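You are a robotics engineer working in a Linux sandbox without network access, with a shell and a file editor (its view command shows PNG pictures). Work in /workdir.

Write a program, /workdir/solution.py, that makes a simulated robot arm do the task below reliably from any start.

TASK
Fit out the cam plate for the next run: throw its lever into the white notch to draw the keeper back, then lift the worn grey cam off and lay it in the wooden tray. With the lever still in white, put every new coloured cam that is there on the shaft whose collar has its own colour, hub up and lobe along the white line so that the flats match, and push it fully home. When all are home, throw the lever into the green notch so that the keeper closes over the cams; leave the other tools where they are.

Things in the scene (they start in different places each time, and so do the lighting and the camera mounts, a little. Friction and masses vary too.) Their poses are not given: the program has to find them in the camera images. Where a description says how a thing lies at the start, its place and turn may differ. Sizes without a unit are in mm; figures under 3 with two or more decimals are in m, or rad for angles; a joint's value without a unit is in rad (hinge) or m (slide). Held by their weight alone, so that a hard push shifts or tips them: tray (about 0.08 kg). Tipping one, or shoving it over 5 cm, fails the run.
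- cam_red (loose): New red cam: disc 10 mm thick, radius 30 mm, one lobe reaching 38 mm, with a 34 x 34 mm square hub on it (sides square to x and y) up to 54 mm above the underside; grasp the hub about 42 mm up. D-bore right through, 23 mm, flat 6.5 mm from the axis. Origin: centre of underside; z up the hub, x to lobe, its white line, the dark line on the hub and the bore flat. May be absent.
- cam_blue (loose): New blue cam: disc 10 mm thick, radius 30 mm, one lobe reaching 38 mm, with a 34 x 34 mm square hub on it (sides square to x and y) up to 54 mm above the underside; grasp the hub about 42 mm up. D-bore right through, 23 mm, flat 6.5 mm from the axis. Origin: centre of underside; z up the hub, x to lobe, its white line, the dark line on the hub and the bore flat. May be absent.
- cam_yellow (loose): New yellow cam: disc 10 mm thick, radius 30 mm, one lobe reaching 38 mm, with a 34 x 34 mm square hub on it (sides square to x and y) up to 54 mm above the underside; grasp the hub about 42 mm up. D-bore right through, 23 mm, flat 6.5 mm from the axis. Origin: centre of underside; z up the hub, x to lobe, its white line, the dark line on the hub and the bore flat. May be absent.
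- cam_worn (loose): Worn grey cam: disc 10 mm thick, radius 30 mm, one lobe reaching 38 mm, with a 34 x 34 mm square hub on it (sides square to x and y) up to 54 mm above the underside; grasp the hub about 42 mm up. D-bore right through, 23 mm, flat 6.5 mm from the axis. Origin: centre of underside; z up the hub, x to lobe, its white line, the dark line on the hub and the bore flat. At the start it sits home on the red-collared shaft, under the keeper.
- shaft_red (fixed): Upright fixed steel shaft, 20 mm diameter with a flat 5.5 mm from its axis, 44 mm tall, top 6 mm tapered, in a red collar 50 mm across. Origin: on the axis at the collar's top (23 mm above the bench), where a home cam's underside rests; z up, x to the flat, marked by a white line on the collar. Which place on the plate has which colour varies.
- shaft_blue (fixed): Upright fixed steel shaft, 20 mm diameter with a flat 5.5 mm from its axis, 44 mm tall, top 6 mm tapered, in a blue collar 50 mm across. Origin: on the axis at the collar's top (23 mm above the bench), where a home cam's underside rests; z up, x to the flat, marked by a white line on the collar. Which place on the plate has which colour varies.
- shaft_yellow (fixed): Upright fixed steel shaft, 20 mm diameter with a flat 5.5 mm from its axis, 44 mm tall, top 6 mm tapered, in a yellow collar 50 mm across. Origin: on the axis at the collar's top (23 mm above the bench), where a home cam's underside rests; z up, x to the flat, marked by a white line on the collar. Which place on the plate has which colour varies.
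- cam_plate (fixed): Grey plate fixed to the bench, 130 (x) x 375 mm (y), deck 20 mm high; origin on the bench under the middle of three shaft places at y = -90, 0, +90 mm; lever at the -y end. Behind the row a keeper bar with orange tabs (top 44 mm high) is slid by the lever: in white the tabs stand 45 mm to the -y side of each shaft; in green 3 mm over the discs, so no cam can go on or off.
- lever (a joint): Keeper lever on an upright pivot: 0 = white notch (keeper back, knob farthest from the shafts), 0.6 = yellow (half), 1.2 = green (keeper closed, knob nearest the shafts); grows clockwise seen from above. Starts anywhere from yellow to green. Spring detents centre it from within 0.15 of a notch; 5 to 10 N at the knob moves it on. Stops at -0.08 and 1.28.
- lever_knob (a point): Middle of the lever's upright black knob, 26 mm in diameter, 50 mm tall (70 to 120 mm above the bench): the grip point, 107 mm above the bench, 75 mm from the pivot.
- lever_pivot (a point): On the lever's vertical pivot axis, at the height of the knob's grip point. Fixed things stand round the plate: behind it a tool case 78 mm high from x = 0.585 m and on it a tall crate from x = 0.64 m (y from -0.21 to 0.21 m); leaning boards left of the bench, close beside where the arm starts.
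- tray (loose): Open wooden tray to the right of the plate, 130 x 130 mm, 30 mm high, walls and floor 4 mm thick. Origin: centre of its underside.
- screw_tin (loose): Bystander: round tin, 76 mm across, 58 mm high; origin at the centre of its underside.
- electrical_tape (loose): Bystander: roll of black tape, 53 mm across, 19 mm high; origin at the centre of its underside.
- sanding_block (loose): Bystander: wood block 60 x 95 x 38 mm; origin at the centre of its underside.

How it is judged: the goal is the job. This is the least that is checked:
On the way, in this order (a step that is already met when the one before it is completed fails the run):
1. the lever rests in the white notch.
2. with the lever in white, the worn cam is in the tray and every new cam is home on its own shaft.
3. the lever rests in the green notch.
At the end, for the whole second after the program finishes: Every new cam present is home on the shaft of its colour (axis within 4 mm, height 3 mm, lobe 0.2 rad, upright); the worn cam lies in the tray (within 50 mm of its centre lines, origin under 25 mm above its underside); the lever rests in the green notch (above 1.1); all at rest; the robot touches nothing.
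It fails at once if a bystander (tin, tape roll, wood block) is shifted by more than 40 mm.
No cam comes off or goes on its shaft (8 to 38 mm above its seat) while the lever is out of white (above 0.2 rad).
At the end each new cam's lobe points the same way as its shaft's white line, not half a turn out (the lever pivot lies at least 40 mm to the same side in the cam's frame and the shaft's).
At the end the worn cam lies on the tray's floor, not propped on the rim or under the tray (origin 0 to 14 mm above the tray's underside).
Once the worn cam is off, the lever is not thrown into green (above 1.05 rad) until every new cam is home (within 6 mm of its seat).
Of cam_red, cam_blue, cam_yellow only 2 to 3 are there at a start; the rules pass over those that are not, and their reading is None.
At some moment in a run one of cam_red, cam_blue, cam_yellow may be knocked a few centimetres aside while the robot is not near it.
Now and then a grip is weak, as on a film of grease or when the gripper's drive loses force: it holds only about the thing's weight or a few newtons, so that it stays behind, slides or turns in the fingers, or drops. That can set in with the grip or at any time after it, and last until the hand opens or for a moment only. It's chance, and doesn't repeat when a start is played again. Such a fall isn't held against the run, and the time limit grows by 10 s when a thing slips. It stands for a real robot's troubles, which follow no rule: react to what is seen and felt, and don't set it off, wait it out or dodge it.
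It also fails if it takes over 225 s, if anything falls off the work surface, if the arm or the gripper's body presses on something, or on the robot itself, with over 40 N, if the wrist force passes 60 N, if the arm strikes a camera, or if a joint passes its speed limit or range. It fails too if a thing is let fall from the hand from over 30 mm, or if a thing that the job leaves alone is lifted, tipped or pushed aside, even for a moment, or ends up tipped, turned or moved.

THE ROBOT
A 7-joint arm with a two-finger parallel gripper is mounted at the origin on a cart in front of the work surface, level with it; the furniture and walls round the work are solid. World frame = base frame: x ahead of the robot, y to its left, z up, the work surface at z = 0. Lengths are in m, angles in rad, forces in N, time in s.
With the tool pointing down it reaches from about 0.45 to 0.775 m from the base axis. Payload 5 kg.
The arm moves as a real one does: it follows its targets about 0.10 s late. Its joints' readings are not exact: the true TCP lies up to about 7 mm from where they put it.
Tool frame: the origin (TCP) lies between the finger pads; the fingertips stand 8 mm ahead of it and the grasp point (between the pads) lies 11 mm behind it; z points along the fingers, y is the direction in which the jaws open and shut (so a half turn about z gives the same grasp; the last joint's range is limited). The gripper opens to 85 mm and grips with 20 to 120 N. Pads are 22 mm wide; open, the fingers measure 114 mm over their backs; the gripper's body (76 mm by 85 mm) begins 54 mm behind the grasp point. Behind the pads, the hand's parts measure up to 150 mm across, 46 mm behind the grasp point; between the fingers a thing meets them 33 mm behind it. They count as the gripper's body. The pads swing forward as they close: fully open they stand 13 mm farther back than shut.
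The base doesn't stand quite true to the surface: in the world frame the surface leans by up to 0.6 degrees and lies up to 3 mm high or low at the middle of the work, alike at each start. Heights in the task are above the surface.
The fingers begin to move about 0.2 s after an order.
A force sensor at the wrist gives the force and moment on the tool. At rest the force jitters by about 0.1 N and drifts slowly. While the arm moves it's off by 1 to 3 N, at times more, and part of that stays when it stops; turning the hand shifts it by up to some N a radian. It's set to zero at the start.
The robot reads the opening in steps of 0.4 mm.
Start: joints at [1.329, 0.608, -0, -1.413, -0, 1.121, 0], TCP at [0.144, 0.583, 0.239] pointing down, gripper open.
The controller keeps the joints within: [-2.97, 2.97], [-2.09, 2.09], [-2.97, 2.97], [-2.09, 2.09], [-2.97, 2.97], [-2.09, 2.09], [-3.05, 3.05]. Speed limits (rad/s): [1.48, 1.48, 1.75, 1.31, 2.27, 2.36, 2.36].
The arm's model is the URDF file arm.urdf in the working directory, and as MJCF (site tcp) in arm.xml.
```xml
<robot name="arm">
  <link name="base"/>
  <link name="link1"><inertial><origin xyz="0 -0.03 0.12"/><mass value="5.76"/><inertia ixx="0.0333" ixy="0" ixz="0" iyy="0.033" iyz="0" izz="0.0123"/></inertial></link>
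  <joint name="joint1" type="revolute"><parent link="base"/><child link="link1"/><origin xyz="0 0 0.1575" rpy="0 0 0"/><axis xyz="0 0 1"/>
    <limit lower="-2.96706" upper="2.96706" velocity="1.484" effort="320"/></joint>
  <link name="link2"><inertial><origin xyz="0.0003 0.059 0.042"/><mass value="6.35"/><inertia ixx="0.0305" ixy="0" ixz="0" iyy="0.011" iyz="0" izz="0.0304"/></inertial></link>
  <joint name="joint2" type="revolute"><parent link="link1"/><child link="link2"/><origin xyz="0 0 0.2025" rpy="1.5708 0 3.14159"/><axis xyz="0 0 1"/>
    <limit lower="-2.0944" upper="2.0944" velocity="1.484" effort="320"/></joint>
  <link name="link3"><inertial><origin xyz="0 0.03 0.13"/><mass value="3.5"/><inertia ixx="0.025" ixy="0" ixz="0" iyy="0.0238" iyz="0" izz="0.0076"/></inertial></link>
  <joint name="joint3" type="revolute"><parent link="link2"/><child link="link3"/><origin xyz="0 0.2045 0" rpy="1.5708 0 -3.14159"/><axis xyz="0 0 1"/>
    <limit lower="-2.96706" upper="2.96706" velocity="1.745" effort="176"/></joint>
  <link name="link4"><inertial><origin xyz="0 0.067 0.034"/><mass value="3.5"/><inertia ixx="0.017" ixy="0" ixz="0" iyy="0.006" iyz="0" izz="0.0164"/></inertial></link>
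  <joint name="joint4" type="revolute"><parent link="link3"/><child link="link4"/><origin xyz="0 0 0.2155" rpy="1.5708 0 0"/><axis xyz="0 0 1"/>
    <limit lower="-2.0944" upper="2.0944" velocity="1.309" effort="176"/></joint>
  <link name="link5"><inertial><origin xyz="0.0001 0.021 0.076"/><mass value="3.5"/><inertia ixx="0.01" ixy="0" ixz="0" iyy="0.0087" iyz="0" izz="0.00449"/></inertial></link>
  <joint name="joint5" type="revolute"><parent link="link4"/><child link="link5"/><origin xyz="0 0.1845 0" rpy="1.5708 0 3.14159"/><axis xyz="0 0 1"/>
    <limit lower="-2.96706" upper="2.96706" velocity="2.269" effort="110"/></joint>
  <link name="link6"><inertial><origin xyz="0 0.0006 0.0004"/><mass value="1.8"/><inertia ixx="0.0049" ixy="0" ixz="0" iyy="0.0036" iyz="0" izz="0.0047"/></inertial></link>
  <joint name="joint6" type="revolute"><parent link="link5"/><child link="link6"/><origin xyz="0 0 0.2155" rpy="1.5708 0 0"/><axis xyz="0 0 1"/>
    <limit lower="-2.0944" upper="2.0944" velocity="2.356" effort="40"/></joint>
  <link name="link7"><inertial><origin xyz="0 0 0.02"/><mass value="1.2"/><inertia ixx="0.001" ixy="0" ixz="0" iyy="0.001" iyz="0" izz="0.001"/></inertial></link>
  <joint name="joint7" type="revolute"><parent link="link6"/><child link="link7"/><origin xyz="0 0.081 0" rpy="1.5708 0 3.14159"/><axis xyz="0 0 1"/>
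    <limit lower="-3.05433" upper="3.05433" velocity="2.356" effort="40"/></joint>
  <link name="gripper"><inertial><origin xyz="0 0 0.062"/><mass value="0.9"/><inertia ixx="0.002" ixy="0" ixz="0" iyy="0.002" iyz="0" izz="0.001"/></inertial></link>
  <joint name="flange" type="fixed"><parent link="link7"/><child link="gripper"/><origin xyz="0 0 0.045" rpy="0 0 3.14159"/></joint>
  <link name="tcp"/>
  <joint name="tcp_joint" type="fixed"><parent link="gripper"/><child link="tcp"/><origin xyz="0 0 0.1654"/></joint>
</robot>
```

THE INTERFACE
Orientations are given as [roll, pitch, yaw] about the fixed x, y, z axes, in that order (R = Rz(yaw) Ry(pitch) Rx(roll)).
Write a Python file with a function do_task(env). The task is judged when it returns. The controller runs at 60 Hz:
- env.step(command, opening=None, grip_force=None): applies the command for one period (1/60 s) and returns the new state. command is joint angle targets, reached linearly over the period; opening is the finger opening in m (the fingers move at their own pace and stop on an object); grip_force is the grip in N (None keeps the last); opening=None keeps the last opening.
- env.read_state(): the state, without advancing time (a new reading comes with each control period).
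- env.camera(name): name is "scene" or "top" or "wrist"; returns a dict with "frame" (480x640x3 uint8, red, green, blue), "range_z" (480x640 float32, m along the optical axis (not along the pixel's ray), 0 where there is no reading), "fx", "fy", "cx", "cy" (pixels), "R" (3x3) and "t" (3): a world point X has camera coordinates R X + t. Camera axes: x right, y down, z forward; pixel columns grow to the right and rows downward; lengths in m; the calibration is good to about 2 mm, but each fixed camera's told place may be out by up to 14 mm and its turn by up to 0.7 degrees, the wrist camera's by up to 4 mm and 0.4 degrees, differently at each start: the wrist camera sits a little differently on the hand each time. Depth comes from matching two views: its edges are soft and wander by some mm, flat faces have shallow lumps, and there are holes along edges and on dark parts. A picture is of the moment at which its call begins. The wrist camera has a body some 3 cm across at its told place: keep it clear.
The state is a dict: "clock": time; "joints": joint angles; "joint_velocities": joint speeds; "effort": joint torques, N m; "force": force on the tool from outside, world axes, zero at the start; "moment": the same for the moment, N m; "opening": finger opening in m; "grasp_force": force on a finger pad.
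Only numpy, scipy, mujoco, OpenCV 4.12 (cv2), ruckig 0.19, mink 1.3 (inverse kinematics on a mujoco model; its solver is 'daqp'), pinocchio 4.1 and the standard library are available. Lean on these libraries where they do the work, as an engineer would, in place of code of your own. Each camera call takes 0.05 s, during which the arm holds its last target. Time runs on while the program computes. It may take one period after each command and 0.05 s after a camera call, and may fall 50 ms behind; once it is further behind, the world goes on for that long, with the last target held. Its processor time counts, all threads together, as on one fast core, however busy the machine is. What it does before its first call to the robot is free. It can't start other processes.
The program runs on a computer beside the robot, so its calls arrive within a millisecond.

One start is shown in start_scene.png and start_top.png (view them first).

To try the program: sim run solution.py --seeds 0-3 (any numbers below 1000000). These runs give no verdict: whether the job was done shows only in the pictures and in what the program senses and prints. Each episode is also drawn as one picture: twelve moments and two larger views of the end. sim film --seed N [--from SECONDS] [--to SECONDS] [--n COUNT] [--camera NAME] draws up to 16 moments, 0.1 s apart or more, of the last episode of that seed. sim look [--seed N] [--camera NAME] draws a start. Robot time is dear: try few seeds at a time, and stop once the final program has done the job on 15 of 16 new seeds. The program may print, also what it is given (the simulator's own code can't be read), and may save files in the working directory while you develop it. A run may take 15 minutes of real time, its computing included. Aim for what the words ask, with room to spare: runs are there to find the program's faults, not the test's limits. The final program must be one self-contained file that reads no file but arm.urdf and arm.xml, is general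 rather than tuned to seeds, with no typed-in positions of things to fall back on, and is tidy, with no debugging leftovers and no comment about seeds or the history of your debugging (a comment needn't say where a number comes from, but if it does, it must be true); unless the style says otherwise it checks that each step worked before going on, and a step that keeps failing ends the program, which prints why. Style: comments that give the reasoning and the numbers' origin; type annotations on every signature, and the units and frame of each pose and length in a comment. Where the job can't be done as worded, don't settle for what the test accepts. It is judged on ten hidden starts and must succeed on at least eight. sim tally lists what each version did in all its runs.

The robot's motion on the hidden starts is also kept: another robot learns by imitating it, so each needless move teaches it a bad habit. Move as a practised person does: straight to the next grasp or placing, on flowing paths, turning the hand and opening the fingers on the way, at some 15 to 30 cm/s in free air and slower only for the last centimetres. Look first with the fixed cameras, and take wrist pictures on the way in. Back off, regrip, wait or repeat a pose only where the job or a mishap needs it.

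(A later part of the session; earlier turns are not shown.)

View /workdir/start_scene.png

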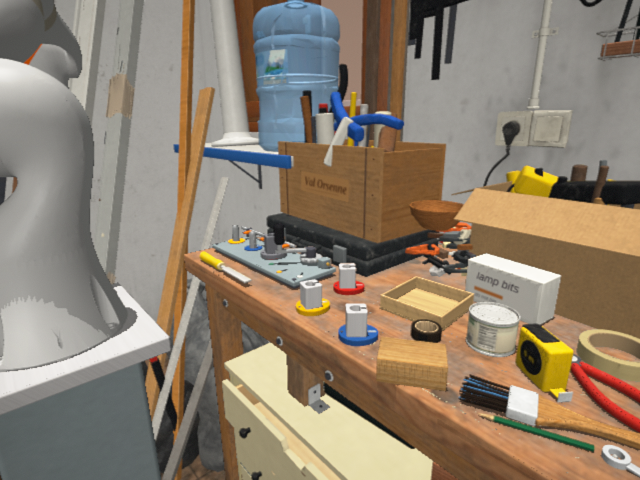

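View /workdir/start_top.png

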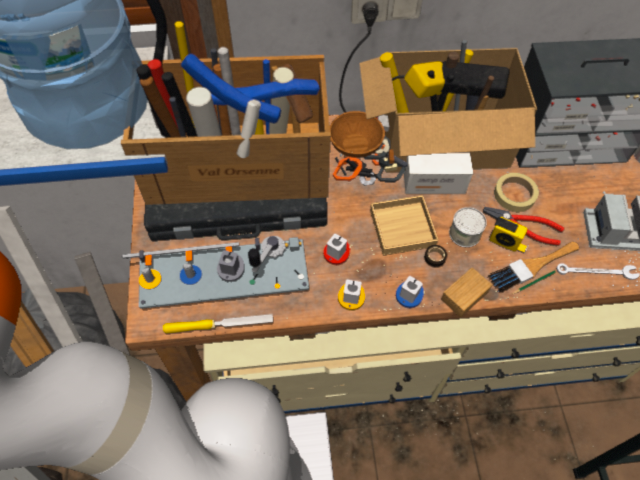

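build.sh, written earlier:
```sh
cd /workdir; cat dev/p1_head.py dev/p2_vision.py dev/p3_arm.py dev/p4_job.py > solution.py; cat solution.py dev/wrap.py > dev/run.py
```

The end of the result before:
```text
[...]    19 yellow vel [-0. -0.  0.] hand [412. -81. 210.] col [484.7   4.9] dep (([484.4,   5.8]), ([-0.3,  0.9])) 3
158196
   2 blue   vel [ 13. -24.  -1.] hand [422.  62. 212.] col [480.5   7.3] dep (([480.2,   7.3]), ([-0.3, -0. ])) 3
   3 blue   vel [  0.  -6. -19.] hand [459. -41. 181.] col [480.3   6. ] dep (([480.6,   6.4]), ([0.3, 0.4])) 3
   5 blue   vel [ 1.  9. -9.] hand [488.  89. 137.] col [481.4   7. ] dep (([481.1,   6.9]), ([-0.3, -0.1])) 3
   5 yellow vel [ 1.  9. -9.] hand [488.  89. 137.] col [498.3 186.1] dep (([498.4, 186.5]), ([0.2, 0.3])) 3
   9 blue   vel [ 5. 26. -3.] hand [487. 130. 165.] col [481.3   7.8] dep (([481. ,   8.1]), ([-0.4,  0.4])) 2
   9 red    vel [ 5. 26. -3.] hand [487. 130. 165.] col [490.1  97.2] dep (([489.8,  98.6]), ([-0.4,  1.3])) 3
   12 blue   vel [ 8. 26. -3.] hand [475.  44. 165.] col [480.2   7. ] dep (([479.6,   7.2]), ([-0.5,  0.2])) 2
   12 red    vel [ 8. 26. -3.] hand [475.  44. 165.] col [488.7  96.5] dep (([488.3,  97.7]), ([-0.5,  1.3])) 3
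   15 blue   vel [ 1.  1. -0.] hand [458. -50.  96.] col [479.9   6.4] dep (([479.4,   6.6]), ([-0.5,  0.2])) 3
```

```bash
cd /workdir && cat dev/build.sh && wc -l dev/p*.py && cat dev/p1_head.py && sim tally
```

```bash
cd /workdir && cat dev/p2_vision.py
```

```bash
cd /workdir && cat dev/p3_arm.py
```

```bash
cd /workdir && head -c 28000 dev/p4_job.py
```

```bash
cd /workdir && tail -c +28001 dev/p4_job.py; cat dev/wrap.py
```

```text
cd /workdir; cat dev/p1_head.py dev/p2_vision.py dev/p3_arm.py dev/p4_job.py > solution.py; cat solution.py dev/wrap.py > dev/run.py
(cat dev/run.py; echo "YRANGE=(-.26,-.05)"; sed "s/until=t+.22/until=t+.3/" dev/inject.py) > dev/drop.py
  141 dev/p1_head.py
  451 dev/p2_vision.py
  268 dev/p3_arm.py
  662 dev/p4_job.py
   13 dev/plot.py
    5 dev/pv.py
 1540 total
"""Fit out the cam plate: lever to white, worn cam to the tray, new cams home, lever to green.

The top camera gives a rough map. Each grasp and placing is then aimed from a wrist picture
taken on the way in, finished by feel, and checked in another picture.

Units are m, rad, N and s. Frames:
  world  the robot's base frame;
  bench  the world frame levelled onto the work surface (z = 0 on it) as the wrist camera sees it;
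  tool   at the TCP: z along the fingers, y along the jaws, the camera on the +x side;
  plate, shaft, cam  as the task defines them.
A Frame is a 4x4 transform. A Pose is [x, y, z, yaw, tilt x, tilt y] in the bench frame.
Positions and frames are in the bench frame unless a comment says otherwise.
"""
from __future__ import annotations

from collections import deque
from collections.abc import Callable, Iterable
from dataclasses import dataclass
from typing import Any

import cv2
import mink
import mujoco
import numpy as np
import ruckig
from scipy.optimize import least_squares
from scipy.spatial import cKDTree
from scipy.spatial.transform import Rotation

cv2.setNumThreads(1)  # processor time is charged for all threads together

Array = np.ndarray
Frame = np.ndarray
Pose = np.ndarray

# Sizes in m and lever angles in rad, from the task description.
DISC_RADIUS, DISC_TOP, LOBE_REACH = 0.030, 0.010, 0.038
HUB_HALF, HUB_TOP = 0.017, 0.054
BORE_RADIUS, BORE_FLAT = 0.0115, 0.0065
SHAFT_RADIUS, SHAFT_FLAT, SHAFT_HEIGHT, COLLAR_RADIUS = 0.010, 0.0055, 0.044, 0.025
DECK, SEAT = 0.020, 0.023  # above the bench
SHAFT_PLACES = (-0.090, 0.0, 0.090)  # y, plate frame
KNOB_RADIUS, KNOB_TOP, KNOB_GRIP, LEVER_ARM = 0.013, 0.120, 0.107, 0.075
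WHITE, YELLOW, GREEN = 0.0, 0.6, 1.2
TRAY_HALF, TRAY_RIM, TRAY_FLOOR = 0.065, 0.030, 0.004
GRASP_BEHIND_TCP, TIPS_AHEAD_OF_TCP = 0.011, 0.008
TCP_ON_CAM = 0.042 - GRASP_BEHIND_TCP  # TCP above the underside of a held cam

UPRIGHT = 0.06  # rad: a level cam's fitted tilt stays within about a third of this

# Parts of the plate that the task doesn't give, measured in wrist pictures (m, plate frame).
PLATE_CENTRE, PLATE_HALF = np.array([0.0, -0.075]), np.array([0.065, 0.1875])
PIVOT = np.array([0.045, -0.190, 0.0])
LEVER_BAR_TOP = 0.054

# Hue ranges (degrees) and least saturation of the paints; bench, tray and orange tabs fall outside.
PAINTS = {"red": (-15, 11, 0.55), "yellow": (41, 68, 0.60), "blue": (198, 240, 0.42)}


class Mishap(Exception):
    """A step went wrong in a way that another try may put right."""


class GiveUp(Exception):
    """The job can't go on."""


class HemmedIn(GiveUp):
    """A cam can't be grasped where it lies; it may be once the others have gone."""


# ---------------------------------------------------------------- geometry

def frame_at(position: Iterable[float], yaw: float = 0.0) -> Frame:
    """Upright frame at a position (m), turned by yaw (rad) about z."""
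    frame = np.eye(4)
    frame[:2, :2] = [[np.cos(yaw), -np.sin(yaw)], [np.sin(yaw), np.cos(yaw)]]
    frame[:3, 3] = position
    return frame


def twist(motion: Array) -> Frame:
    """Frame from a shift (m) followed by a rotation vector (rad)."""
    frame = frame_at(motion[:3])
    frame[:3, :3] = cv2.Rodrigues(np.asarray(motion[3:], float))[0]
    return frame


def apply(frame: Frame, points: Array) -> Array:
    """Points (m) given in a frame, expressed in that frame's parent."""
    return points @ frame[:3, :3].T + frame[:3, 3]


def inverse(frame: Frame) -> Frame:
    return np.linalg.inv(frame)


def yaw_of(frame: Frame) -> float:
    """Heading (rad) of a frame's x axis."""
    return float(np.arctan2(frame[1, 0], frame[0, 0]))


def tilt_of(frame: Frame) -> float:
    """Angle (rad) between a frame's z axis and the vertical."""
    return float(np.arccos(np.clip(frame[2, 2], -1.0, 1.0)))


def wrap(angle: float) -> float:
    """The same angle (rad) within half a turn of zero."""
    return (angle + np.pi) % (2 * np.pi) - np.pi


def gap(a: Array, b: Array) -> float:
    """Horizontal distance (m) between two positions or poses."""
    return float(np.hypot(a[0] - b[0], a[1] - b[1]))


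POINT_DOWN = np.diag([1.0, -1.0, -1.0, 1.0])


def tool_frame(pose: Pose) -> Frame:
    """The tool frame of a pose; with no tilt the fingers point straight down."""
    return twist(np.r_[pose[:3], pose[4:], 0.0]) @ frame_at((0, 0, 0), pose[3]) @ POINT_DOWN


def tool_pose(tool: Frame) -> Pose:
    """The pose of a tool frame. Its yaw is within half a turn of the direction away from the
    base, which is the middle of the last joint's range."""
    upright = tool @ POINT_DOWN
    axis = np.array([-upright[1, 2], upright[0, 2]])
    tilt = axis / max(np.linalg.norm(axis), 1e-9) * tilt_of(upright)
    yaw = yaw_of(twist(np.r_[0, 0, 0, -tilt, 0]) @ upright)
    outward = np.arctan2(tool[1, 3], tool[0, 3])
    return np.r_[tool[:3, 3], outward + wrap(yaw - outward), tilt]


def raised(pose: Pose, height: float) -> Pose:
    """A pose moved up by a height (m)."""
    return pose + [0, 0, height, 0, 0, 0]


version 1, dev/grab.py: 8 runs, on seeds 0-7; peak wrist force 0 N, highest fall 0 mm, largest shift of a thing to be left alone 0 mm
version 2, dev/scout.py: 1 runs, on seeds 2; peak wrist force 5 N, highest fall 0 mm, largest shift of a thing to be left alone 0 mm
version 3, dev/run.py: 1 runs, on seeds 2; peak wrist force 11 N, highest fall 0 mm, largest shift of a thing to be left alone 0 mm
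version 4, dev/run.py: 1 runs, on seeds 2; peak wrist force 60 N, highest fall 0 mm, largest shift of a thing to be left alone 0 mm
version 5, dev/run.py: 1 runs, on seeds 2; peak wrist force 26 N, highest fall 0 mm, largest shift of a thing to be left alone 0 mm
version 6, dev/run.py: 4 runs, on seeds 3-6; peak wrist force 19 N, highest fall 0 mm, largest shift of a thing to be left alone 0 mm
version 7, dev/run.py: 2 runs, on seeds 0-1; peak wrist force 16 N, highest fall 0 mm, largest shift of a thing to be left alone 0 mm
version 8, dev/drop.py: 1 runs, on seeds 7; peak wrist force 19 N, highest fall 67 mm, largest shift of a thing to be left alone 0 mm
version 9, dev/drop.py: 3 runs, on seeds 7-9; peak wrist force 15 N, highest fall 92 mm, largest shift of a thing to be left alone 0 mm
version 10, dev/drop.py: 3 runs, on seeds 9-11; peak wrist force 14 N, highest fall 678 mm, largest shift of a thing to be left alone 0 mm
The program as it stands hasn't run.
```

```text
# ---------------------------------------------------------------- seeing

@dataclass
class View:
    """One picture, and where it was taken from."""
    rgb: Array
    depth: Array  # m along the optical axis, 0 where unknown
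    focal: Array  # pixels
    centre: Array  # pixels
    camera: Frame
    tool: Frame  # the hand at that moment

    def project(self, points: Array) -> Array:
        """Pixel coordinates of points (m)."""
        local = apply(inverse(self.camera), points)
        return local[..., :2] / np.maximum(local[..., 2:], 1e-3) * self.focal + self.centre

    def shows(self, points: Array) -> Array:
        """Which points (m) are in the picture with nothing over 15 mm in front of them."""
        pixels = self.project(points)
        inside = np.all((pixels > 2) & (pixels < [637, 477]), axis=-1)
        seen = self.sample(self.depth, points, cv2.INTER_NEAREST)
        return inside & (seen > apply(inverse(self.camera), points)[..., 2] - 0.015)

    def sees_through(self, points: Array) -> Array:
        """Which points (m) are in empty space, by over 4 mm along the line of sight and a pixel across."""
        nearest = cv2.erode(np.where(self.depth > 0, self.depth, np.float32(np.inf)), np.ones((3, 3)))
        seen = self.sample(nearest, points[None], cv2.INTER_NEAREST)[0]
        return np.isfinite(seen) & (seen > 0) & (seen > apply(inverse(self.camera), points)[:, 2] + 0.004)

    def sample(self, image: Array, points: Array, method: int = cv2.INTER_LINEAR) -> Array:
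        """An image's values at a two-dimensional grid of points (m)."""
        return cv2.remap(image, self.project(points).astype(np.float32), None, method)

    def cloud(self, stride: int, beyond: float | None = None, crisp: bool = False) -> tuple[Array, Array]:
        """Points (m) and their colours for every stride-th pixel. With `beyond`, what is less than
        that far (m) ahead of the TCP is left out, together with its smeared outline. With `crisp`,
        so is every slope within 20 degrees of the line of sight, where smear passes for a surface."""
        rows, columns = np.mgrid[:480:stride, :640:stride].astype(np.float32)
        depth = self.depth[::stride, ::stride]
        local = np.dstack([(columns - self.centre[0]) / self.focal[0] * depth,
                           (rows - self.centre[1]) / self.focal[1] * depth, depth])
        keep = depth > 0
        if beyond is not None:
            ahead = (inverse(self.tool) @ self.camera)[2]
            hand = keep & (local @ ahead[:3] + ahead[3] < beyond)
            keep &= cv2.dilate(hand.astype(np.uint8), np.ones((2 * (8 // stride) + 1,) * 2)) == 0
        if crisp:
            keep &= np.hypot(*np.gradient(cv2.medianBlur(depth.copy(), 3))) < 2.75 * stride * depth / self.focal[0]
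        return apply(self.camera, local[keep]), self.rgb[::stride, ::stride][keep]


def painted(colours: Array, paint: str) -> Array:
    """Which of some RGB colours are of a paint."""
    if colours.size == 0:
        return np.zeros(colours.shape[:-1], bool)
    hsv = cv2.cvtColor(colours.reshape(1, -1, 3), cv2.COLOR_RGB2HSV)[0].astype(float)
    low, high, saturation = PAINTS[paint]
    match = ((2 * hsv[:, 0] - low) % 360 <= high - low) & (hsv[:, 1] > 255 * saturation) & (hsv[:, 2] > 35)
    return match.reshape(colours.shape[:-1])


def near(points: Array, position: Array, radius: float) -> Array:
    """Which points are horizontally within a radius (m) of a position."""
    return np.hypot(points[:, 0] - position[0], points[:, 1] - position[1]) < radius


def thinned(points: Array, spacing: float) -> Array:
    """One of the points from each cube of a size (m)."""
    cubes = np.floor(points / spacing).astype(np.int64) @ [1 << 40, 1 << 20, 1]
    return points[np.unique(cubes, return_index=True)[1]]


def level_frame(points: Array, levels: tuple[float, ...], start: float, about: Array) -> Frame:
    """The bench frame, in the frame of the points (m), from faces at known levels (m) above the
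    bench. `start` is the bench's rough height; the levelling leaves the spot `about` in place."""
    design = np.c_[points[:, :2] - about[:2], np.ones(len(points))]
    plane = np.array([0.0, 0.0, start])
    for band in (0.008, 0.005, 0.003, 0.002, 0.0015):
        error = (points[:, 2] - design @ plane)[:, None] - levels
        error = error[np.arange(len(error)), np.abs(error).argmin(axis=1)]
        on = np.abs(error) < band
        plane += np.linalg.lstsq(design[on], error[on], rcond=None)[0]
    spot = np.r_[about[:2], 0.0]
    return twist(np.r_[about[:2], plane[2], plane[1], -plane[0], 0.0]) @ frame_at(-spot)


class HeightMap:
    """The greatest height (m) seen in each cell of a grid over the bench; -1 where unseen."""

    def __init__(self, points: Array, cell: float) -> None:
        self.cell = cell  # m
        self.corner = points[:, :2].min(axis=0)  # m, centre of cell (0, 0)
        index = np.rint((points[:, :2] - self.corner) / cell).astype(int)
        self.heights = np.full(index.max(axis=0) + 1, -1.0, np.float32)
        np.maximum.at(self.heights, (index[:, 0], index[:, 1]), points[:, 2].astype(np.float32))

    def blobs(self, level: float, sizes: tuple[float, float]) -> list[Frame]:
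        """Things that stand above a level (m) and whose outline there has both sides within
        `sizes` (m): for each a frame in the middle of its top, square to the outline."""
        mask = cv2.morphologyEx((self.heights > level).astype(np.uint8), cv2.MORPH_CLOSE, np.ones((3, 3)))
        found = []
        for contour in cv2.findContours(mask, cv2.RETR_EXTERNAL, cv2.CHAIN_APPROX_SIMPLE)[0]:
            (column, row), sides, degrees = cv2.minAreaRect(contour)
            if sizes[0] < min(sides) * self.cell and max(sides) * self.cell < sizes[1]:
                left, first, width, height = cv2.boundingRect(contour)
                patch = self.heights[first:first + height, left:left + width]
                top = np.percentile(patch[patch > level], 75)
                found.append(frame_at([*(self.corner + np.array([row, column]) * self.cell), top], -np.radians(degrees)))
        return found

    def match(self, level: tuple[float, float], weights: Callable[[Array, Array], Array],
              reach: float, yaws: Array) -> tuple[Frame, float]:
        """Where a shape fits best, and how well (1 at most). weights(x, y), for x and y within
        `reach` (m) of the shape's origin, is +1 where its height lies within `level` (m),
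        -1 where it lies below, and 0 where it doesn't matter."""
        seen = self.heights > -0.5
        image = np.where((self.heights > level[0]) & (self.heights < level[1]), 1, -1) * seen
        image = np.where(self.heights > level[1], 0, image).astype(np.float32)
        count = int(reach / self.cell)
        x, y = np.mgrid[-count:count + 1, -count:count + 1] * self.cell
        best, best_score = np.eye(4), -1.0
        for yaw in yaws:
            kernel = weights(np.cos(yaw) * x + np.sin(yaw) * y, np.cos(yaw) * y - np.sin(yaw) * x)
            kernel = np.where(kernel > 0, 0.5 / (kernel > 0).sum(), 0.5 * kernel / (kernel < 0).sum())
            scores = cv2.filter2D(image, -1, kernel, borderType=cv2.BORDER_CONSTANT)
            _, score, _, (column, row) = cv2.minMaxLoc(scores)
            if score > best_score:
                best, best_score = frame_at([*(self.corner + np.array([row, column]) * self.cell), 0.0], yaw), score
        return best, best_score


def plate_weights(x: Array, y: Array) -> Array:
    """The deck, ringed by lower bench; x and y (m) from the deck's centre."""
    outside = np.maximum(np.abs(x) - PLATE_HALF[0], np.abs(y) - PLATE_HALF[1])
    return (outside < 0) * 1.0 - ((outside > 0.003) & (outside < 0.018))


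def tray_weights(x: Array, y: Array) -> Array:
    """The tray's rim, with lower ground inside and out; x and y (m) from its centre."""
    off_rim = np.abs(np.maximum(np.abs(x), np.abs(y)) - (TRAY_HALF - 0.002))
    return (off_rim < 0.003) * 1.0 - ((off_rim > 0.010) & (off_rim < 0.022))


def fit_edges(view: View, image: Array, frame: Frame, edges: tuple[Array, Array, Array],
              free: list[int], reaches: tuple[float, ...]) -> tuple[Frame, float]:
    """Shift a frame along its `free` axes (0-2) until model edges lie on the image's rising edges.
    With 3 among them the whole outline may swell or shrink too, as blur makes it seem to.

    `edges` holds points (m), tangents and directions towards the higher image values, all in that
    frame. Each pass searches as far as one of `reaches` (m). Returns the frame and the share of
    points that end within 0.5 mm of an edge."""
    points, tangents, across = edges
    agree = np.zeros(len(points), bool)
    for reach in reaches:
        steps = np.linspace(-reach, reach, 61)
        profile = view.sample(image, apply(frame, points[:, None] + steps[:, None] * across[:, None]))
        rise = np.gradient(cv2.GaussianBlur(profile.astype(np.float32), (7, 1), 0), axis=1)
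        offset = steps[rise.argmax(axis=1)]
        strength = np.clip(rise.max(axis=1) / max(np.median(rise.max(axis=1)), 1e-6), 0, 1)
        # A found edge fixes only the plane that holds it and the camera.
        normals = np.cross(points - apply(inverse(frame), view.camera[:3, 3]), tangents)
        normals /= np.sum(normals * across, axis=1, keepdims=True)
        design = np.c_[normals, np.ones(len(normals))][:, free]
        shift = least_squares(lambda s: strength * (design @ s - offset), np.zeros(len(free)),
                              lambda s: strength[:, None] * design, loss="cauchy",
                              f_scale=reach / 8, x_scale=0.001, max_nfev=8).x
        agree = (np.abs(design @ shift - offset) < 0.0005) & (strength > 0.3)
        frame = frame @ frame_at(np.eye(3, 4)[:, free] @ shift)
    return frame, float(agree.mean())


def mount_error(view: View, opening: float) -> Array:
    """How far (m, tool frame) the wrist camera sits from its told place, from the outline of the
    black pads in a picture with the jaws fully open (`opening`, m)."""
    half, tip, rubber = 0.011, TIPS_AHEAD_OF_TCP - 0.013, 0.0017  # m; the rubber's thickness is measured
    x, y, z = np.eye(3)
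    rows = []
    for side in (-1, 1):
        face = side * opening / 2
        rows += [([a, face, tip], x, -side * y) for a in np.linspace(-0.007, 0.007, 12)]
        rows += [([-half, face, tip - a], z, -side * y) for a in np.linspace(0.004, 0.024, 12)]
        rows += [([half, face + side * rubber, tip - a], z, side * y) for a in np.linspace(0.004, 0.030, 12)]
    edges = tuple(np.array(column, float) for column in zip(*rows))
    brightness = np.log(view.rgb.max(axis=2).astype(np.float32) + 20)
    pads, share = fit_edges(view, brightness, view.tool, edges, [0, 1, 2], (0.006, 0.003, 0.0015, 0.001))
    if share < 0.6:
        raise GiveUp("the finger pads can't be made out in the wrist picture")
    return -(inverse(view.tool) @ pads)[:3, 3]


def find_collar(view: View, paint: str, guess: Array, reach: float) -> Array | None:
    """Centre (m) of the top of a painted collar within `reach` (m) of a guess at the right height,
    if it shows well."""
    span = np.arange(-reach - COLLAR_RADIUS, reach + COLLAR_RADIUS, 0.001)
    grid = np.dstack([*np.meshgrid(guess[0] + span, guess[1] + span), np.full((len(span),) * 2, guess[2])])
    mask = (painted(view.sample(view.rgb, grid), paint) & view.shows(grid)).astype(np.float32)
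    scores = cv2.filter2D(mask, -1, cv2.getStructuringElement(cv2.MORPH_ELLIPSE, (51, 51)).astype(np.float32))
    centre = grid[np.unravel_index(scores.argmax(), scores.shape)]
    angles = np.linspace(0, 2 * np.pi, 72, endpoint=False)
    outward = np.c_[np.cos(angles), np.sin(angles), np.zeros(72)]
    rim = COLLAR_RADIUS * outward
    # On the camera's side the paint's outline is the foot of the collar's wall.
    rim[np.sum(outward * (view.camera[:3, 3] - centre - rim), axis=1) > 0, 2] = DECK - SEAT
    shown = view.shows((centre + rim)[None])[0]
    if scores.max() < 600 or shown.mean() < 0.5:  # 600 mm2 is a third of the collar's top
        return None
    saturation = cv2.cvtColor(view.rgb, cv2.COLOR_RGB2HSV)[..., 1]
    edges = (rim[shown], np.cross([0, 0, 1], outward[shown]), -outward[shown])
    collar, share = fit_edges(view, saturation, frame_at(centre), edges, [0, 1, 3], (0.005, 0.003))
    return collar[:3, 3] if share * shown.mean() > 0.4 else None


def find_white_line(view: View, centre: Array) -> float | None:
    """Heading (rad) of the white line on the collar whose top is centred at `centre` (m)."""
    angles, radii = np.meshgrid(np.radians(np.arange(360)), np.linspace(0.015, 0.022, 8))
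    grid = centre + np.dstack([radii * np.cos(angles), radii * np.sin(angles), 0 * radii])
    colours = view.sample(view.rgb, grid).astype(np.float32)
    whiteness = (colours.min(axis=2) / (colours.max(axis=2) + 1)).mean(axis=0)
    # The line is pale with paint on both sides; the shaft's image is pale too, but much wider.
    flanks = np.maximum(np.roll(whiteness, 14), np.roll(whiteness, -14))
    contrast = np.where(view.shows(grid).mean(axis=0) > 0.7, whiteness - flanks, 0)
    peak = int(contrast.argmax())
    if contrast[peak] < 0.3:
        return None
    window = peak + np.arange(-13, 14)
    weights = np.clip(whiteness[window % 360] - flanks[peak] - contrast[peak] / 3, 0, None)
    return wrap(np.radians(np.average(window, weights=weights)))


def centre_on_shaft(points: Array, shaft: Frame) -> Array | None:
    """A shaft's seat (m), refined from a frame within some mm of it by the points (m) on the shaft.
    A moving camera's colours trail by up to 3 mm; its depth doesn't."""
    local = apply(inverse(shaft), points[near(points, shaft[:3, 3], 0.018)])
    local = local[(local[:, 2] > 0.006) & (local[:, 2] < SHAFT_HEIGHT + 0.003)]
    if len(local) < 60:
        return None

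    def distance(shift: Array) -> Array:
        x, y, z = (local - [*shift, 0]).T
        taper = np.clip(z - (SHAFT_HEIGHT - 0.006), 0, None) / 2  # the top is about 3 mm less in radius
        return np.maximum(np.maximum(np.hypot(x, y) - SHAFT_RADIUS, x - SHAFT_FLAT) + taper, z - SHAFT_HEIGHT)

    shift = np.zeros(2)
    for scale in (0.0015, 0.0006):
        shift = least_squares(distance, shift, loss="cauchy", f_scale=scale, x_scale=0.001, max_nfev=8).x
    return apply(shaft, np.r_[shift, 0.0]) if np.mean(np.abs(distance(shift)) < 0.0012) > 0.5 else None


def cam_distance(points: Array) -> Array:
    """Signed distance (m) from points (m, cam frame) to the cam's surface."""
    x, y, z = points.T

    def slab(outline: Array, top: float) -> Array:
        upright = np.abs(z - top / 2) - top / 2
        return np.hypot(np.maximum(outline, 0), np.maximum(upright, 0)) + np.minimum(np.maximum(outline, upright), 0)

    radius = np.hypot(x, y)
    lobe = (LOBE_REACH - DISC_RADIUS) * (np.maximum(x, 0) / (radius + 1e-9)) ** 3  # as outlined in wrist pictures
    disc = slab(radius - DISC_RADIUS - lobe, DISC_TOP)
    hub = slab(np.maximum(np.abs(x), np.abs(y)) - HUB_HALF, HUB_TOP)
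    bore = np.maximum(radius - BORE_RADIUS, x - BORE_FLAT)
    return np.maximum(np.minimum(disc, hub), -bore)


def cam_surface() -> tuple[Array, Array]:
    """Points about 6 mm apart on the cam's outside (m, cam frame), and the normals there."""
    points = np.mgrid[-0.0315:0.04:0.002, -0.0315:0.032:0.002, -0.0015:0.056:0.002].reshape(3, -1).T
    points = thinned(points[np.abs(cam_distance(points)) < 0.001], 0.006)
    normals = np.column_stack([cam_distance(points + step) - cam_distance(points - step) for step in 1e-4 * np.eye(3)])
    normals /= np.linalg.norm(normals, axis=1, keepdims=True) + 1e-12
    points -= cam_distance(points)[:, None] * normals
    outside = np.hypot(points[:, 0], points[:, 1]) > BORE_RADIUS + 0.001
    return points[outside], normals[outside]


CAM_POINTS, CAM_NORMALS = cam_surface()


def fit_cam(points: Array, cam: Frame, free: list[int], bands: tuple[float, ...]) -> tuple[Frame, int]:
    """Move a cam frame in its `free` axes (0-2 shifts, 3-5 turns) onto points (m). Each pass uses
    the points within one of `bands` (m) of its surface. Returns it and how many points lie on it."""
    middle = frame_at((0, 0, HUB_TOP / 2))
    basis = np.diag([1, 1, 1, 30, 30, 30])[:, free]  # turns count as the arc they make at about 33 mm
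    for band in bands:
        local = apply(inverse(cam), points)
        local = local[np.abs(cam_distance(local)) < band]
        if len(local) < 30:
            return cam, 0
        local = local[::1 + len(local) // 500] - middle[:3, 3]
        motion = least_squares(lambda m: cam_distance(apply(middle @ twist(basis @ m), local)),
                               np.zeros(len(free)), loss="soft_l1", f_scale=band / 5,
                               x_scale=0.001, max_nfev=6).x
        cam = cam @ middle @ inverse(middle @ twist(basis @ motion))
    return cam, int(np.sum(np.abs(cam_distance(apply(inverse(cam), points))) < 0.0015))


def turn_to_lobe(view: View, points: Array, cam: Frame) -> Frame:
    """Of a cam frame's four quarter turns, the one with x towards the lobe: that side of the hub's
    top bears the dark line, and the bore's flat leaves more of it for the points (m) to lie on."""
    x, y = np.meshgrid(np.linspace(0.0130, 0.0150, 4), [-0.0055, -0.0045, -0.0005, 0.0005, 0.0045, 0.0055])
    patch = np.dstack([x, y, np.full_like(x, HUB_TOP)])

    def evidence(frame: Frame) -> float:
        left, line, right = view.sample(view.rgb, apply(frame, patch)).reshape(3, -1).mean(axis=1) + 5
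        local = apply(inverse(frame), points)
        top = local[local[:, 2] > HUB_TOP - 0.003]
        by_flat = np.sum((np.abs(top[:, 0] - 0.008) < 0.002) & (np.abs(top[:, 1]) < 0.005))
        return np.log(min(left, right) / line) + 10 * by_flat / max(len(top), 1)

    return max((cam @ frame_at((0, 0, 0), k * np.pi / 2) for k in range(4)), key=evidence)


def disc_paint(points: Array, colours: Array, cam: Frame) -> str | None:
    """Name of the cam at a frame, from the colour of its disc; None if no disc shows there."""
    local = apply(inverse(cam), points)
    on_disc = (np.abs(cam_distance(local)) < 0.003) & (local[:, 2] < DISC_TOP + 0.004)
    disc = colours[on_disc & (np.abs(local[:, :2]).max(axis=1) > HUB_HALF + 0.003)]
    if len(disc) < 20:
        return None
    for paint in PAINTS:
        if painted(disc, paint).mean() > 0.4:
            return paint
    return "worn" if np.median(disc.min(axis=1) / (disc.max(axis=1) + 1.0)) > 0.7 else None


def levelled(cam: Frame, noise: float = UPRIGHT) -> Frame:
    """A cam frame made exactly upright if its tilt is within the fit's noise (rad)."""
    middle = np.array([0, 0, HUB_TOP / 2])
    return cam if tilt_of(cam) > noise else frame_at(apply(cam, middle) - middle, yaw_of(cam))


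def find_standing_cams(view: View, points: Array, colours: Array, wanted: Iterable[str]) -> dict[str, Frame]:
    """Frames of those wanted cams that stand hub up among a wrist view's points (m)."""
    tall = points[(points[:, 2] > 0.035) & (points[:, 2] < 0.14)]
    if len(tall) < 50:
        return {}
    heights = HeightMap(tall, 0.002)
    cams: dict[str, Frame] = {}
    for level in np.arange(0.046, 0.125, 0.011):
        for top in heights.blobs(level, (0.028, 0.050)):
            if top[2, 3] - level > 0.016:  # the next level outlines this one better
                continue
            cam = top @ frame_at((0, 0, -HUB_TOP))
            close = near(points, cam[:3, 3], 0.045)
            name = disc_paint(points[close], colours[close], cam)
            if name in wanted and name not in cams:
                body = points[close & (points[:, 2] > cam[2, 3] + 0.006)]
                cam = turn_to_lobe(view, body, fit_cam(body, cam, [0, 1, 2, 5], (0.006, 0.003))[0])
                cam, count = fit_cam(body, cam, [0, 1, 2, 3, 4, 5], (0.003, 0.002))
                if count > 0.55 * len(body) and tilt_of(cam) < UPRIGHT:
                    cams[name] = levelled(cam)
    return cams


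def vote_for_cams(sites: Array, normals: Array, count: int) -> list[Frame]:
    """The likeliest cam frames for surface points (m) with their normals. For each attitude, every
    pair of a seen point and a model point that face the same way votes for the cam's position."""
    ballots = []
    for index in range(120):  # hub directions on a Fibonacci spiral, about 19 degrees apart
        for spin in np.arange(4) * np.pi / 8:  # but for the lobe, a quarter turn changes nothing
            turn = Rotation.from_euler("ZYZ", [2.39996 * index, np.arccos(1 - (index + 0.5) / 60), spin]).as_matrix()
            seen, model = np.nonzero(normals @ turn @ CAM_NORMALS.T > 0.94)
            origins = sites[seen] - (CAM_POINTS @ turn.T)[model]
            cells = np.floor(origins / 0.008).astype(int)
            cells = np.ravel_multi_index((cells - cells.min(axis=0)).T, np.ptp(cells, axis=0) + 1)
            winners = cells == np.bincount(cells).argmax()
            cam = frame_at(origins[winners].mean(axis=0))
            cam[:3, :3] = turn
            if apply(cam, CAM_POINTS)[:, 2].min() > -0.012:  # not sunk in the bench
                # Any flat face suits the disc; only a cam suits faces that look different ways.
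                spread = 1.15 - np.linalg.norm(normals[seen[winners]].mean(axis=0))
                ballots.append((spread * len(set(seen[winners])), cam))
    return [cam for _, cam in sorted(ballots, key=lambda ballot: -ballot[0])[:count]]


def find_fallen_cam(view: View, points: Array, colours: Array, name: str) -> Frame | None:
    """Frame of the named cam, however it lies, among points (m) that stand clear of the ground."""
    if name in PAINTS:
        paint = points[painted(colours, name)]
        if len(paint) < 20:
            return None
        close = cKDTree(paint).query(points, distance_upper_bound=0.06)[0] < 0.06
        points, colours = points[close], colours[close]
    if len(points) < 150:
        return None
    sites = thinned(points, 0.006)
    patches = points[cKDTree(points).query(sites, 14)[1]]
    patches -= patches.mean(axis=1, keepdims=True)
    normals = np.linalg.eigh(patches.transpose(0, 2, 1) @ patches)[1][:, :, 0]
    normals *= np.sign(np.sum(normals * (view.camera[:3, 3] - sites), axis=1, keepdims=True))

    def score(cam: Frame) -> float:
        """Sites on the cam (which must include some on the hub), less those inside or just round it,
        as on a bigger thing, and less the cam's points that the camera looked right through."""
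        model = apply(cam, CAM_POINTS)
        local = apply(inverse(cam), sites)
        distance = cam_distance(local)
        on = np.abs(distance) < 0.0015
        on_hub = np.sum(on & (local[:, 2] > DISC_TOP + 0.005))
        astray = np.sum((np.abs(distance) > 0.003) & (distance < 0.010))
        return min(on.sum(), 5 * on_hub) - astray - np.sum(view.sees_through(model) | (model[:, 2] < -0.006))

    every = [0, 1, 2, 3, 4, 5]
    fits = [fit_cam(sites, cam, every, (0.008, 0.004))[0] for cam in vote_for_cams(sites, normals, 30)]
    fits = sorted((cam for cam in fits if disc_paint(points, colours, cam) == name), key=score)[-4:]
    fits = [fit_cam(points, cam @ frame_at((0, 0, 0), k * np.pi / 2), every, (0.006, 0.004, 0.003, 0.002))[0]
            for cam in fits for k in range(4)]
    cam = max(fits, key=score, default=None)
    if cam is None or score(cam) < 25:
        return None
    if tilt_of(cam) < 0.8:  # the hub's top shows, and tells the lobe's side more surely than the outline
        cam = turn_to_lobe(view, points[near(points, cam[:3, 3], 0.07)], cam)
    return levelled(cam)


def find_held_cam(view: View, expected: Frame) -> Frame | None:
    """The held cam's frame in the tool frame, starting from where it is expected (tool frame).
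    Mostly it slides and swings in the pads' plane, but in the fingertips it can also roll."""
    points = apply(inverse(view.tool), view.cloud(2)[0])
    x, y, z = points.T
    short_of_ground = apply(expected, CAM_POINTS)[:, 2].max() - 0.003
    points = points[(np.abs(y) < HUB_HALF - 0.003) & (np.abs(x) < 0.06) & (z > -0.042) & (z < short_of_ground)]
    if len(points) < 300:
        return None
    in_plane = [0, 2, 4] if abs(expected[1, 1]) > 0.7 else [1, 2, 3]
    best, best_share = None, 0.5
    for swing in (0.0, 0.3, -0.3, 0.6, -0.6, 0.9, -0.9, 1.2, -1.2):
        cam = twist(np.array([0, 0, -GRASP_BEHIND_TCP, 0, swing, 0])) @ frame_at((0, 0, GRASP_BEHIND_TCP)) @ expected
        cam[2, 3] += np.percentile(points[:, 2], 2) - np.percentile(apply(cam, CAM_POINTS)[:, 2], 1)
        cam = fit_cam(points, cam, in_plane, (0.010, 0.005))[0]
        cam, count = fit_cam(points, cam, [0, 1, 2, 3, 4], (0.004, 0.002))
        if count / len(points) > best_share:
            best, best_share = cam, count / len(points)
        if best_share > 0.75:
            break
    if best is not None and tilt_of(POINT_DOWN @ best) < 0.3:  # the hub's top faces the camera
        best = inverse(view.tool) @ turn_to_lobe(view, apply(view.tool, points), view.tool @ best)
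        best = POINT_DOWN @ levelled(POINT_DOWN @ best, UPRIGHT / 2)
    return best


def find_knob(points: Array, pivot: Array) -> Array | None:
    """Position (m) of the lever's knob at bench height, from the outline of its top."""
    top = points[near(points, pivot, LEVER_ARM + 0.05) & (np.abs(points[:, 2] - KNOB_TOP) < 0.015)]
    if len(top) < 30:
        return None
    knobs = HeightMap(top, 0.0015).blobs(KNOB_TOP - 0.010, (0.019, 0.036))
    return np.r_[knobs[0][:2, 3], 0.0] if knobs else None
```

```text
# ---------------------------------------------------------------- moving

PERIOD = 1 / 60  # s
FREE_SPEED, RISE_SPEED = 0.27, 0.20  # m/s, across and up or down
LINEAR_LIMITS = (0.9, 5.0)  # m/s2, m/s3
TURN_LIMITS = (1.3, 4.5, 25.0)  # rad/s, rad/s2, rad/s3; leaves the last joint speed to spare
JOINT_SPEEDS = (1.48, 1.48, 1.75, 1.31, 2.27, 2.36, 2.36)  # rad/s
JAWS_APART = 0.054  # m: 10 mm clear of a hub on each side
GRIP = 22.0  # N: ample for a 1.5 N cam, and it lets a jammed one slide before the wrist is overloaded
BUMP = 30.0  # N: more than any step needs, well under the 60 N limit
GIVE = 0.0004  # m/s of sideways yielding for each N
SIDEWAYS = np.diag([1.0, 1.0, 0.0])
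PRESS_RATE = 0.00015  # m/s of advance for each N short of a wanted push


def bowed(change: Pose, bow: float, progress: Array | float) -> Pose:
    """The part of a change of pose made at some progress (0..1), on a path bowed by `bow` (m) to -x."""
    return np.multiply.outer(progress, change) - np.multiply.outer(4 * progress * (1 - progress), [bow, 0, 0, 0, 0, 0])


class Stroke:
    """A jerk-limited displacement. Strokes that overlap in time add up to one flowing path."""

    def __init__(self, shape: Callable[[float], Pose], length: float, turn: float, speed: float) -> None:
        """shape(s) is the change of pose at progress s in 0..1, over a path `length` (m) and a
        `turn` (rad), at up to `speed` (m/s)."""
        limits = np.minimum(np.array([speed, *LINEAR_LIMITS]) / max(length, 1e-4), np.array(TURN_LIMITS) / max(turn, 1e-3))
        request, profile = ruckig.InputParameter(1), ruckig.Trajectory(1)
        request.current_position, request.target_position = [0.0], [1.0]
        request.max_velocity, request.max_acceleration, request.max_jerk = ([limit] for limit in limits)
        ruckig.Ruckig(1).calculate(request, profile)
        self.shape, self.start = shape, 0.0  # s, on the arm's plan clock
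        self.times = np.linspace(0, profile.duration, int(profile.duration / PERIOD) + 2)
        self.progress = np.array([profile.at_time(t)[0][0] for t in self.times])

    @classmethod
    def line(cls, change: Pose, speed: float, bow: float = 0.0) -> Stroke:
        """A change of pose at up to `speed` (m/s): straight, or bowed by some m towards the robot's
        side of the bench. Tilting counts double, since it swings the whole arm."""
        return cls(lambda s: bowed(change, bow, s), np.hypot(np.linalg.norm(change[:3]), 3 * bow),
                   abs(change[3]) + 2 * np.linalg.norm(change[4:]), speed)

    @property
    def end(self) -> float:
        return self.start + self.times[-1]

    def at(self, time: float) -> Pose:
        return self.shape(np.interp(time - self.start, self.times, self.progress))

    def time_to(self, progress: Array | float) -> Array:
        """Time (s) from its start until the stroke has made some progress."""
        return np.interp(progress, self.progress, self.times)


class Arm:
    """Plays strokes on the robot, watches grip and force meanwhile, and takes the pictures."""

    def __init__(self, env: Any) -> None:
        model = mujoco.MjModel.from_xml_path("arm.xml")
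        self.ordered, self.measured = mink.Configuration(model), mink.Configuration(model)
        self.reach = mink.FrameTask("tcp", "site", position_cost=1.0, orientation_cost=0.5)
        self.elbow_up = mink.PostureTask(model, cost=np.array([0, 0, 0.03, 0, 0, 0, 0]))
        self.elbow_up.set_target(np.zeros(7))
        self.limits = [mink.ConfigurationLimit(model, min_distance_from_limits=0.015),
                       mink.VelocityLimit(model, {f"joint{i + 1}": 0.9 * v for i, v in enumerate(JOINT_SPEEDS)})]
        self.env, self.state = env, env.read_state()
        self.ordered.update(self.state["joints"])
        self.bench: Frame = np.eye(4)  # in the world frame
        self.mount = np.zeros(3)  # m, tool frame: the wrist camera's true place less its told one
        self.base: Pose = tool_pose(self.tool)  # where the finished strokes have led
        self.strokes: list[Stroke] = []
        self.now = 0.0  # s, plan clock: it stands still while the program computes
        self.forces = deque([self.state["force"]] * 2, maxlen=60)
        self.opening: float | None = None  # m, as ordered
        self.held_width: float | None = None  # m, while something is gripped

    @property
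    def tool(self) -> Frame:
        """The tool frame according to the joint readings."""
        self.measured.update(self.state["joints"])
        return inverse(self.bench) @ self.measured.get_transform_frame_to_world("tcp", "site").as_matrix()

    @property
    def pose(self) -> Pose:
        """The pose being ordered now."""
        return self.base + sum(stroke.at(self.now) for stroke in self.strokes)

    @property
    def goal(self) -> Pose:
        """Where the strokes under way will end."""
        return self.base + sum(stroke.shape(1.0) for stroke in self.strokes)

    @property
    def end(self) -> float:
        """When (s, plan clock) the strokes under way will end."""
        return max([self.now] + [stroke.end for stroke in self.strokes])

    @property
    def steady_force(self) -> Array:
        """Force on the tool (N) over the last second, jolts aside: the zero for a coming contact."""
        return np.median(self.forces, axis=0)

    def set_bench(self, bench: Frame) -> None:
        """Work in another bench frame (given in the present one) without a jump in the motion."""
        self.base = self.base + tool_pose(inverse(bench) @ tool_frame(self.pose)) - self.pose
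        self.bench = self.bench @ bench

    def add(self, stroke: Stroke, start: float = 0.0) -> Stroke:
        """Queue a stroke to begin at `start` (s, plan clock), or now if that is past."""
        stroke.start = max(start, self.now)
        self.strokes.append(stroke)
        return stroke

    def move(self, goal: Pose, speed: float = RISE_SPEED, start: float = 0.0) -> Stroke:
        """Queue a straight stroke that makes the motion end at a goal."""
        return self.add(Stroke.line(goal - self.goal, speed), start)

    def hop(self, goal: Pose, bow: float, least_height: Callable[[Array], Array]) -> float:
        """Queue a rise, a crossing (bowed by `bow`, m) and a descent, overlapped as far as least_height
        (TCP height for each xy, m) allows. Returns when (s, plan clock) the crossing ends."""
        here = self.goal
        across = Stroke.line((goal - here) * [1, 1, 0, 1, 1, 1], FREE_SPEED, bow)
        path = (here + across.shape(across.progress))[:, :2]
        need = least_height(path)
        # Within 2 mm of either end (turning counted at the fingers) the way up or down is known to be free.
        sweep = across.progress * (gap(here, goal) + 0.03 * np.linalg.norm((goal - here)[3:]))
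        leaving, arriving = sweep > 0.002, sweep < sweep[-1] - 0.002
        top = max(here[2], goal[2], need[leaving & arriving].max(initial=0.0))
        up = Stroke.line(raised(np.zeros(6), top - here[2]), RISE_SPEED)
        down = Stroke.line(raised(np.zeros(6), goal[2] - top), RISE_SPEED)
        climb = up.time_to((need - here[2]) / max(top - here[2], 1e-6)) - across.times
        fall = across.times - down.time_to((top - need) / max(top - goal[2], 1e-6))
        self.add(up)
        self.add(across, self.now + climb[leaving].max(initial=0.0))
        latest = across.start + fall[arriving & (need > goal[2])].max(initial=0.0)
        self.add(down, max(latest, up.end - 0.2, across.end - down.times[-1]))
        return across.end

    def steer(self, joints: mink.Configuration, pose: Pose, limits: list[mink.Limit]) -> None:
        """Move a set of joint angles one period's step towards a pose."""
        self.reach.set_target(mink.SE3.from_matrix(self.bench @ tool_frame(pose)))
        speeds = mink.solve_ik(joints, [self.reach, self.elbow_up], PERIOD, "daqp", 1e-8, limits=limits)
        joints.integrate_inplace(speeds, PERIOD)

    def send(self, periods: float = 1.0) -> None:
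        """Advance the plan by some control periods and order the joints there."""
        self.now += periods * PERIOD
        self.base = self.base + sum(stroke.shape(1.0) for stroke in self.strokes if stroke.end <= self.now)
        self.strokes = [stroke for stroke in self.strokes if stroke.end > self.now]
        self.steer(self.ordered, self.pose, self.limits)
        self.state = self.env.step(self.ordered.q, self.opening, GRIP)
        self.forces.append(self.state["force"])

    def tick(self) -> None:
        """One control period, with an eye on the grip and the force."""
        self.send()
        if self.held_width is not None and self.state["opening"] < self.held_width - 0.006:
            self.held_width = None
            raise Mishap("it slipped out of the fingers")
        if all(np.linalg.norm(self.forces[-i]) > BUMP for i in (1, 2)):  # closing pads make one-period spikes
            raise Mishap("the hand met something hard")

    def run(self, until: float | None = None) -> None:
        """Play the strokes up to a time (s, plan clock), or to their end."""
        until = self.end if until is None else until
        while self.now < until:
            self.tick()

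    def give_way(self, zero: Array, axes: Array = SIDEWAYS) -> None:
        """Yield for one period to the force beyond `zero` (N), as weighted by `axes` (3x3)."""
        push = axes @ (self.state["force"] - zero)
        size = np.linalg.norm(push)
        if size > 2.0:  # N, the sensor's error while moving
            self.base[:3] += GIVE * (size - 2.0) * push / size * PERIOD

    def halt(self) -> None:
        """Drop the rest of the plan. A descent, or any motion against a contact, is cut short
        where the arm is; the rest brakes smoothly."""
        pose, here = self.pose, self.tool[:3, 3]
        step = self.base + sum(stroke.at(self.now + PERIOD) for stroke in self.strokes) - pose
        self.base, self.strokes = pose, []
        self.base[2], step[2] = max(pose[2], here[2]), max(step[2], 0.0)
        if np.linalg.norm(self.state["force"]) > BUMP / 2:
            self.base[:3] = here + 0.001 * self.state["force"] / np.linalg.norm(self.state["force"])
            step[:] = 0.0
        for rate in np.linspace(1, 0, 14)[1:]:
            self.base += rate * step
            self.send()

    def can_follow(self, poses: list[Pose]) -> bool:
        """Whether the joints can take the tool on from its present pose through some poses, keeping
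        the wrist bent: with it straight, the joints on either side would have to spin."""
        joints, last = mink.Configuration(self.ordered.model, self.ordered.q), self.pose
        for pose in poses:
            count = int(max(np.linalg.norm((pose - last)[:3]) / 0.06, np.linalg.norm((pose - last)[3:]) / 0.25)) + 1
            for share in [*np.linspace(0, 1, count + 1)[1:], 1.0, 1.0]:
                self.steer(joints, last + share * (pose - last), self.limits[:1])
                if joints.q[5] < 0.3:
                    return False
            if np.linalg.norm(self.reach.compute_error(joints) * [1, 1, 1, 0.1, 0.1, 0.1]) > 0.001:
                return False
            last = pose
        return True

    def grip(self, width: float) -> None:
        """Close the jaws as the motion ends, on something that should be `width` (m) wide."""
        self.run(self.end - 0.16)  # the fingers take 0.2 s to start, the arm 0.1 s to arrive
        self.opening, zero, deadline = 0.0, self.steady_force, self.now + 2.0
        firm = 0
        while firm < 5 and self.now < deadline and self.state["opening"] > width - 0.006:
            self.give_way(zero)
            self.tick()
            firm = firm + 1 if self.state["grasp_force"] > 5.0 else 0
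        if abs(self.state["opening"] - width) > 0.004:
            raise Mishap(f"the jaws closed to {self.state['opening'] * 1000:.0f} mm")
        self.held_width = width

    def release(self) -> None:
        """Open the jaws, and return as soon as they are clear of what they held."""
        clear, deadline = min(self.state["opening"] + 0.002, JAWS_APART - 0.002), self.now + 1.0
        self.opening, self.held_width = JAWS_APART, None
        while self.state["opening"] < clear and self.now < deadline:
            self.send()

    def lower(self, lowest: float, speed_at: Callable[[float], float], push: float) -> bool:
        """Go down, yielding sideways, until the tool meets `push` (N) or the TCP is at `lowest` (m).
        speed_at gives the speed (m/s) for each TCP height (m). Returns whether it met that force."""
        zero, speed, firm, deadline = self.steady_force, 0.0, 0, self.now + 6.0
        touched_at = np.inf  # m, TCP height of the latest contact
        while self.pose[2] > lowest and self.now < deadline:
            load = self.state["force"][2] - zero[2]
            if load > 3.5:
                if self.pose[2] < touched_at - 0.0006:
                    # The contact is stiff and the target runs ahead of the arm: take that lead back.
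                    self.base, self.strokes = self.pose, []
                    self.base[2] += 1.3 * max(self.tool[2, 3] - self.base[2], 0.0)
                touched_at = self.pose[2]
            firm = firm + 1 if load > push else 0
            if firm == 4:
                return True
            pressing = self.pose[2] > touched_at - 0.0006
            wanted = PRESS_RATE * (1.5 * push - load) if pressing else speed_at(self.pose[2])
            speed = min(wanted, max(speed, 0.0) + (0.5 if speed > 0.02 else 0.08) * PERIOD)
            self.base[2] -= speed * PERIOD
            self.give_way(zero)
            self.tick()
        return False

    def picture(self, name: str = "wrist") -> View:
        """Take a picture. The target stands still for its three periods, so a moving plan skips
        half of that before it and half after, which keeps the arm's pace nearly even."""
        moving = bool(self.strokes)
        if moving:
            self.send(1.75)
            self.send(1.75)
        self.state = self.env.read_state()
        tool, shot = self.tool, self.env.camera(name)
        camera = np.eye(4)
        camera[:3, :3], camera[:3, 3] = shot["R"], shot["t"]
        camera = inverse(camera @ self.bench)
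        if name == "wrist":
            camera[:3, 3] += tool[:3, :3] @ self.mount
        if moving:
            self.now += 1.5 * PERIOD
        return View(shot["frame"], shot["range_z"], np.array([shot["fx"], shot["fy"]]),
                    np.array([shot["cx"], shot["cy"]]), camera, tool)
```

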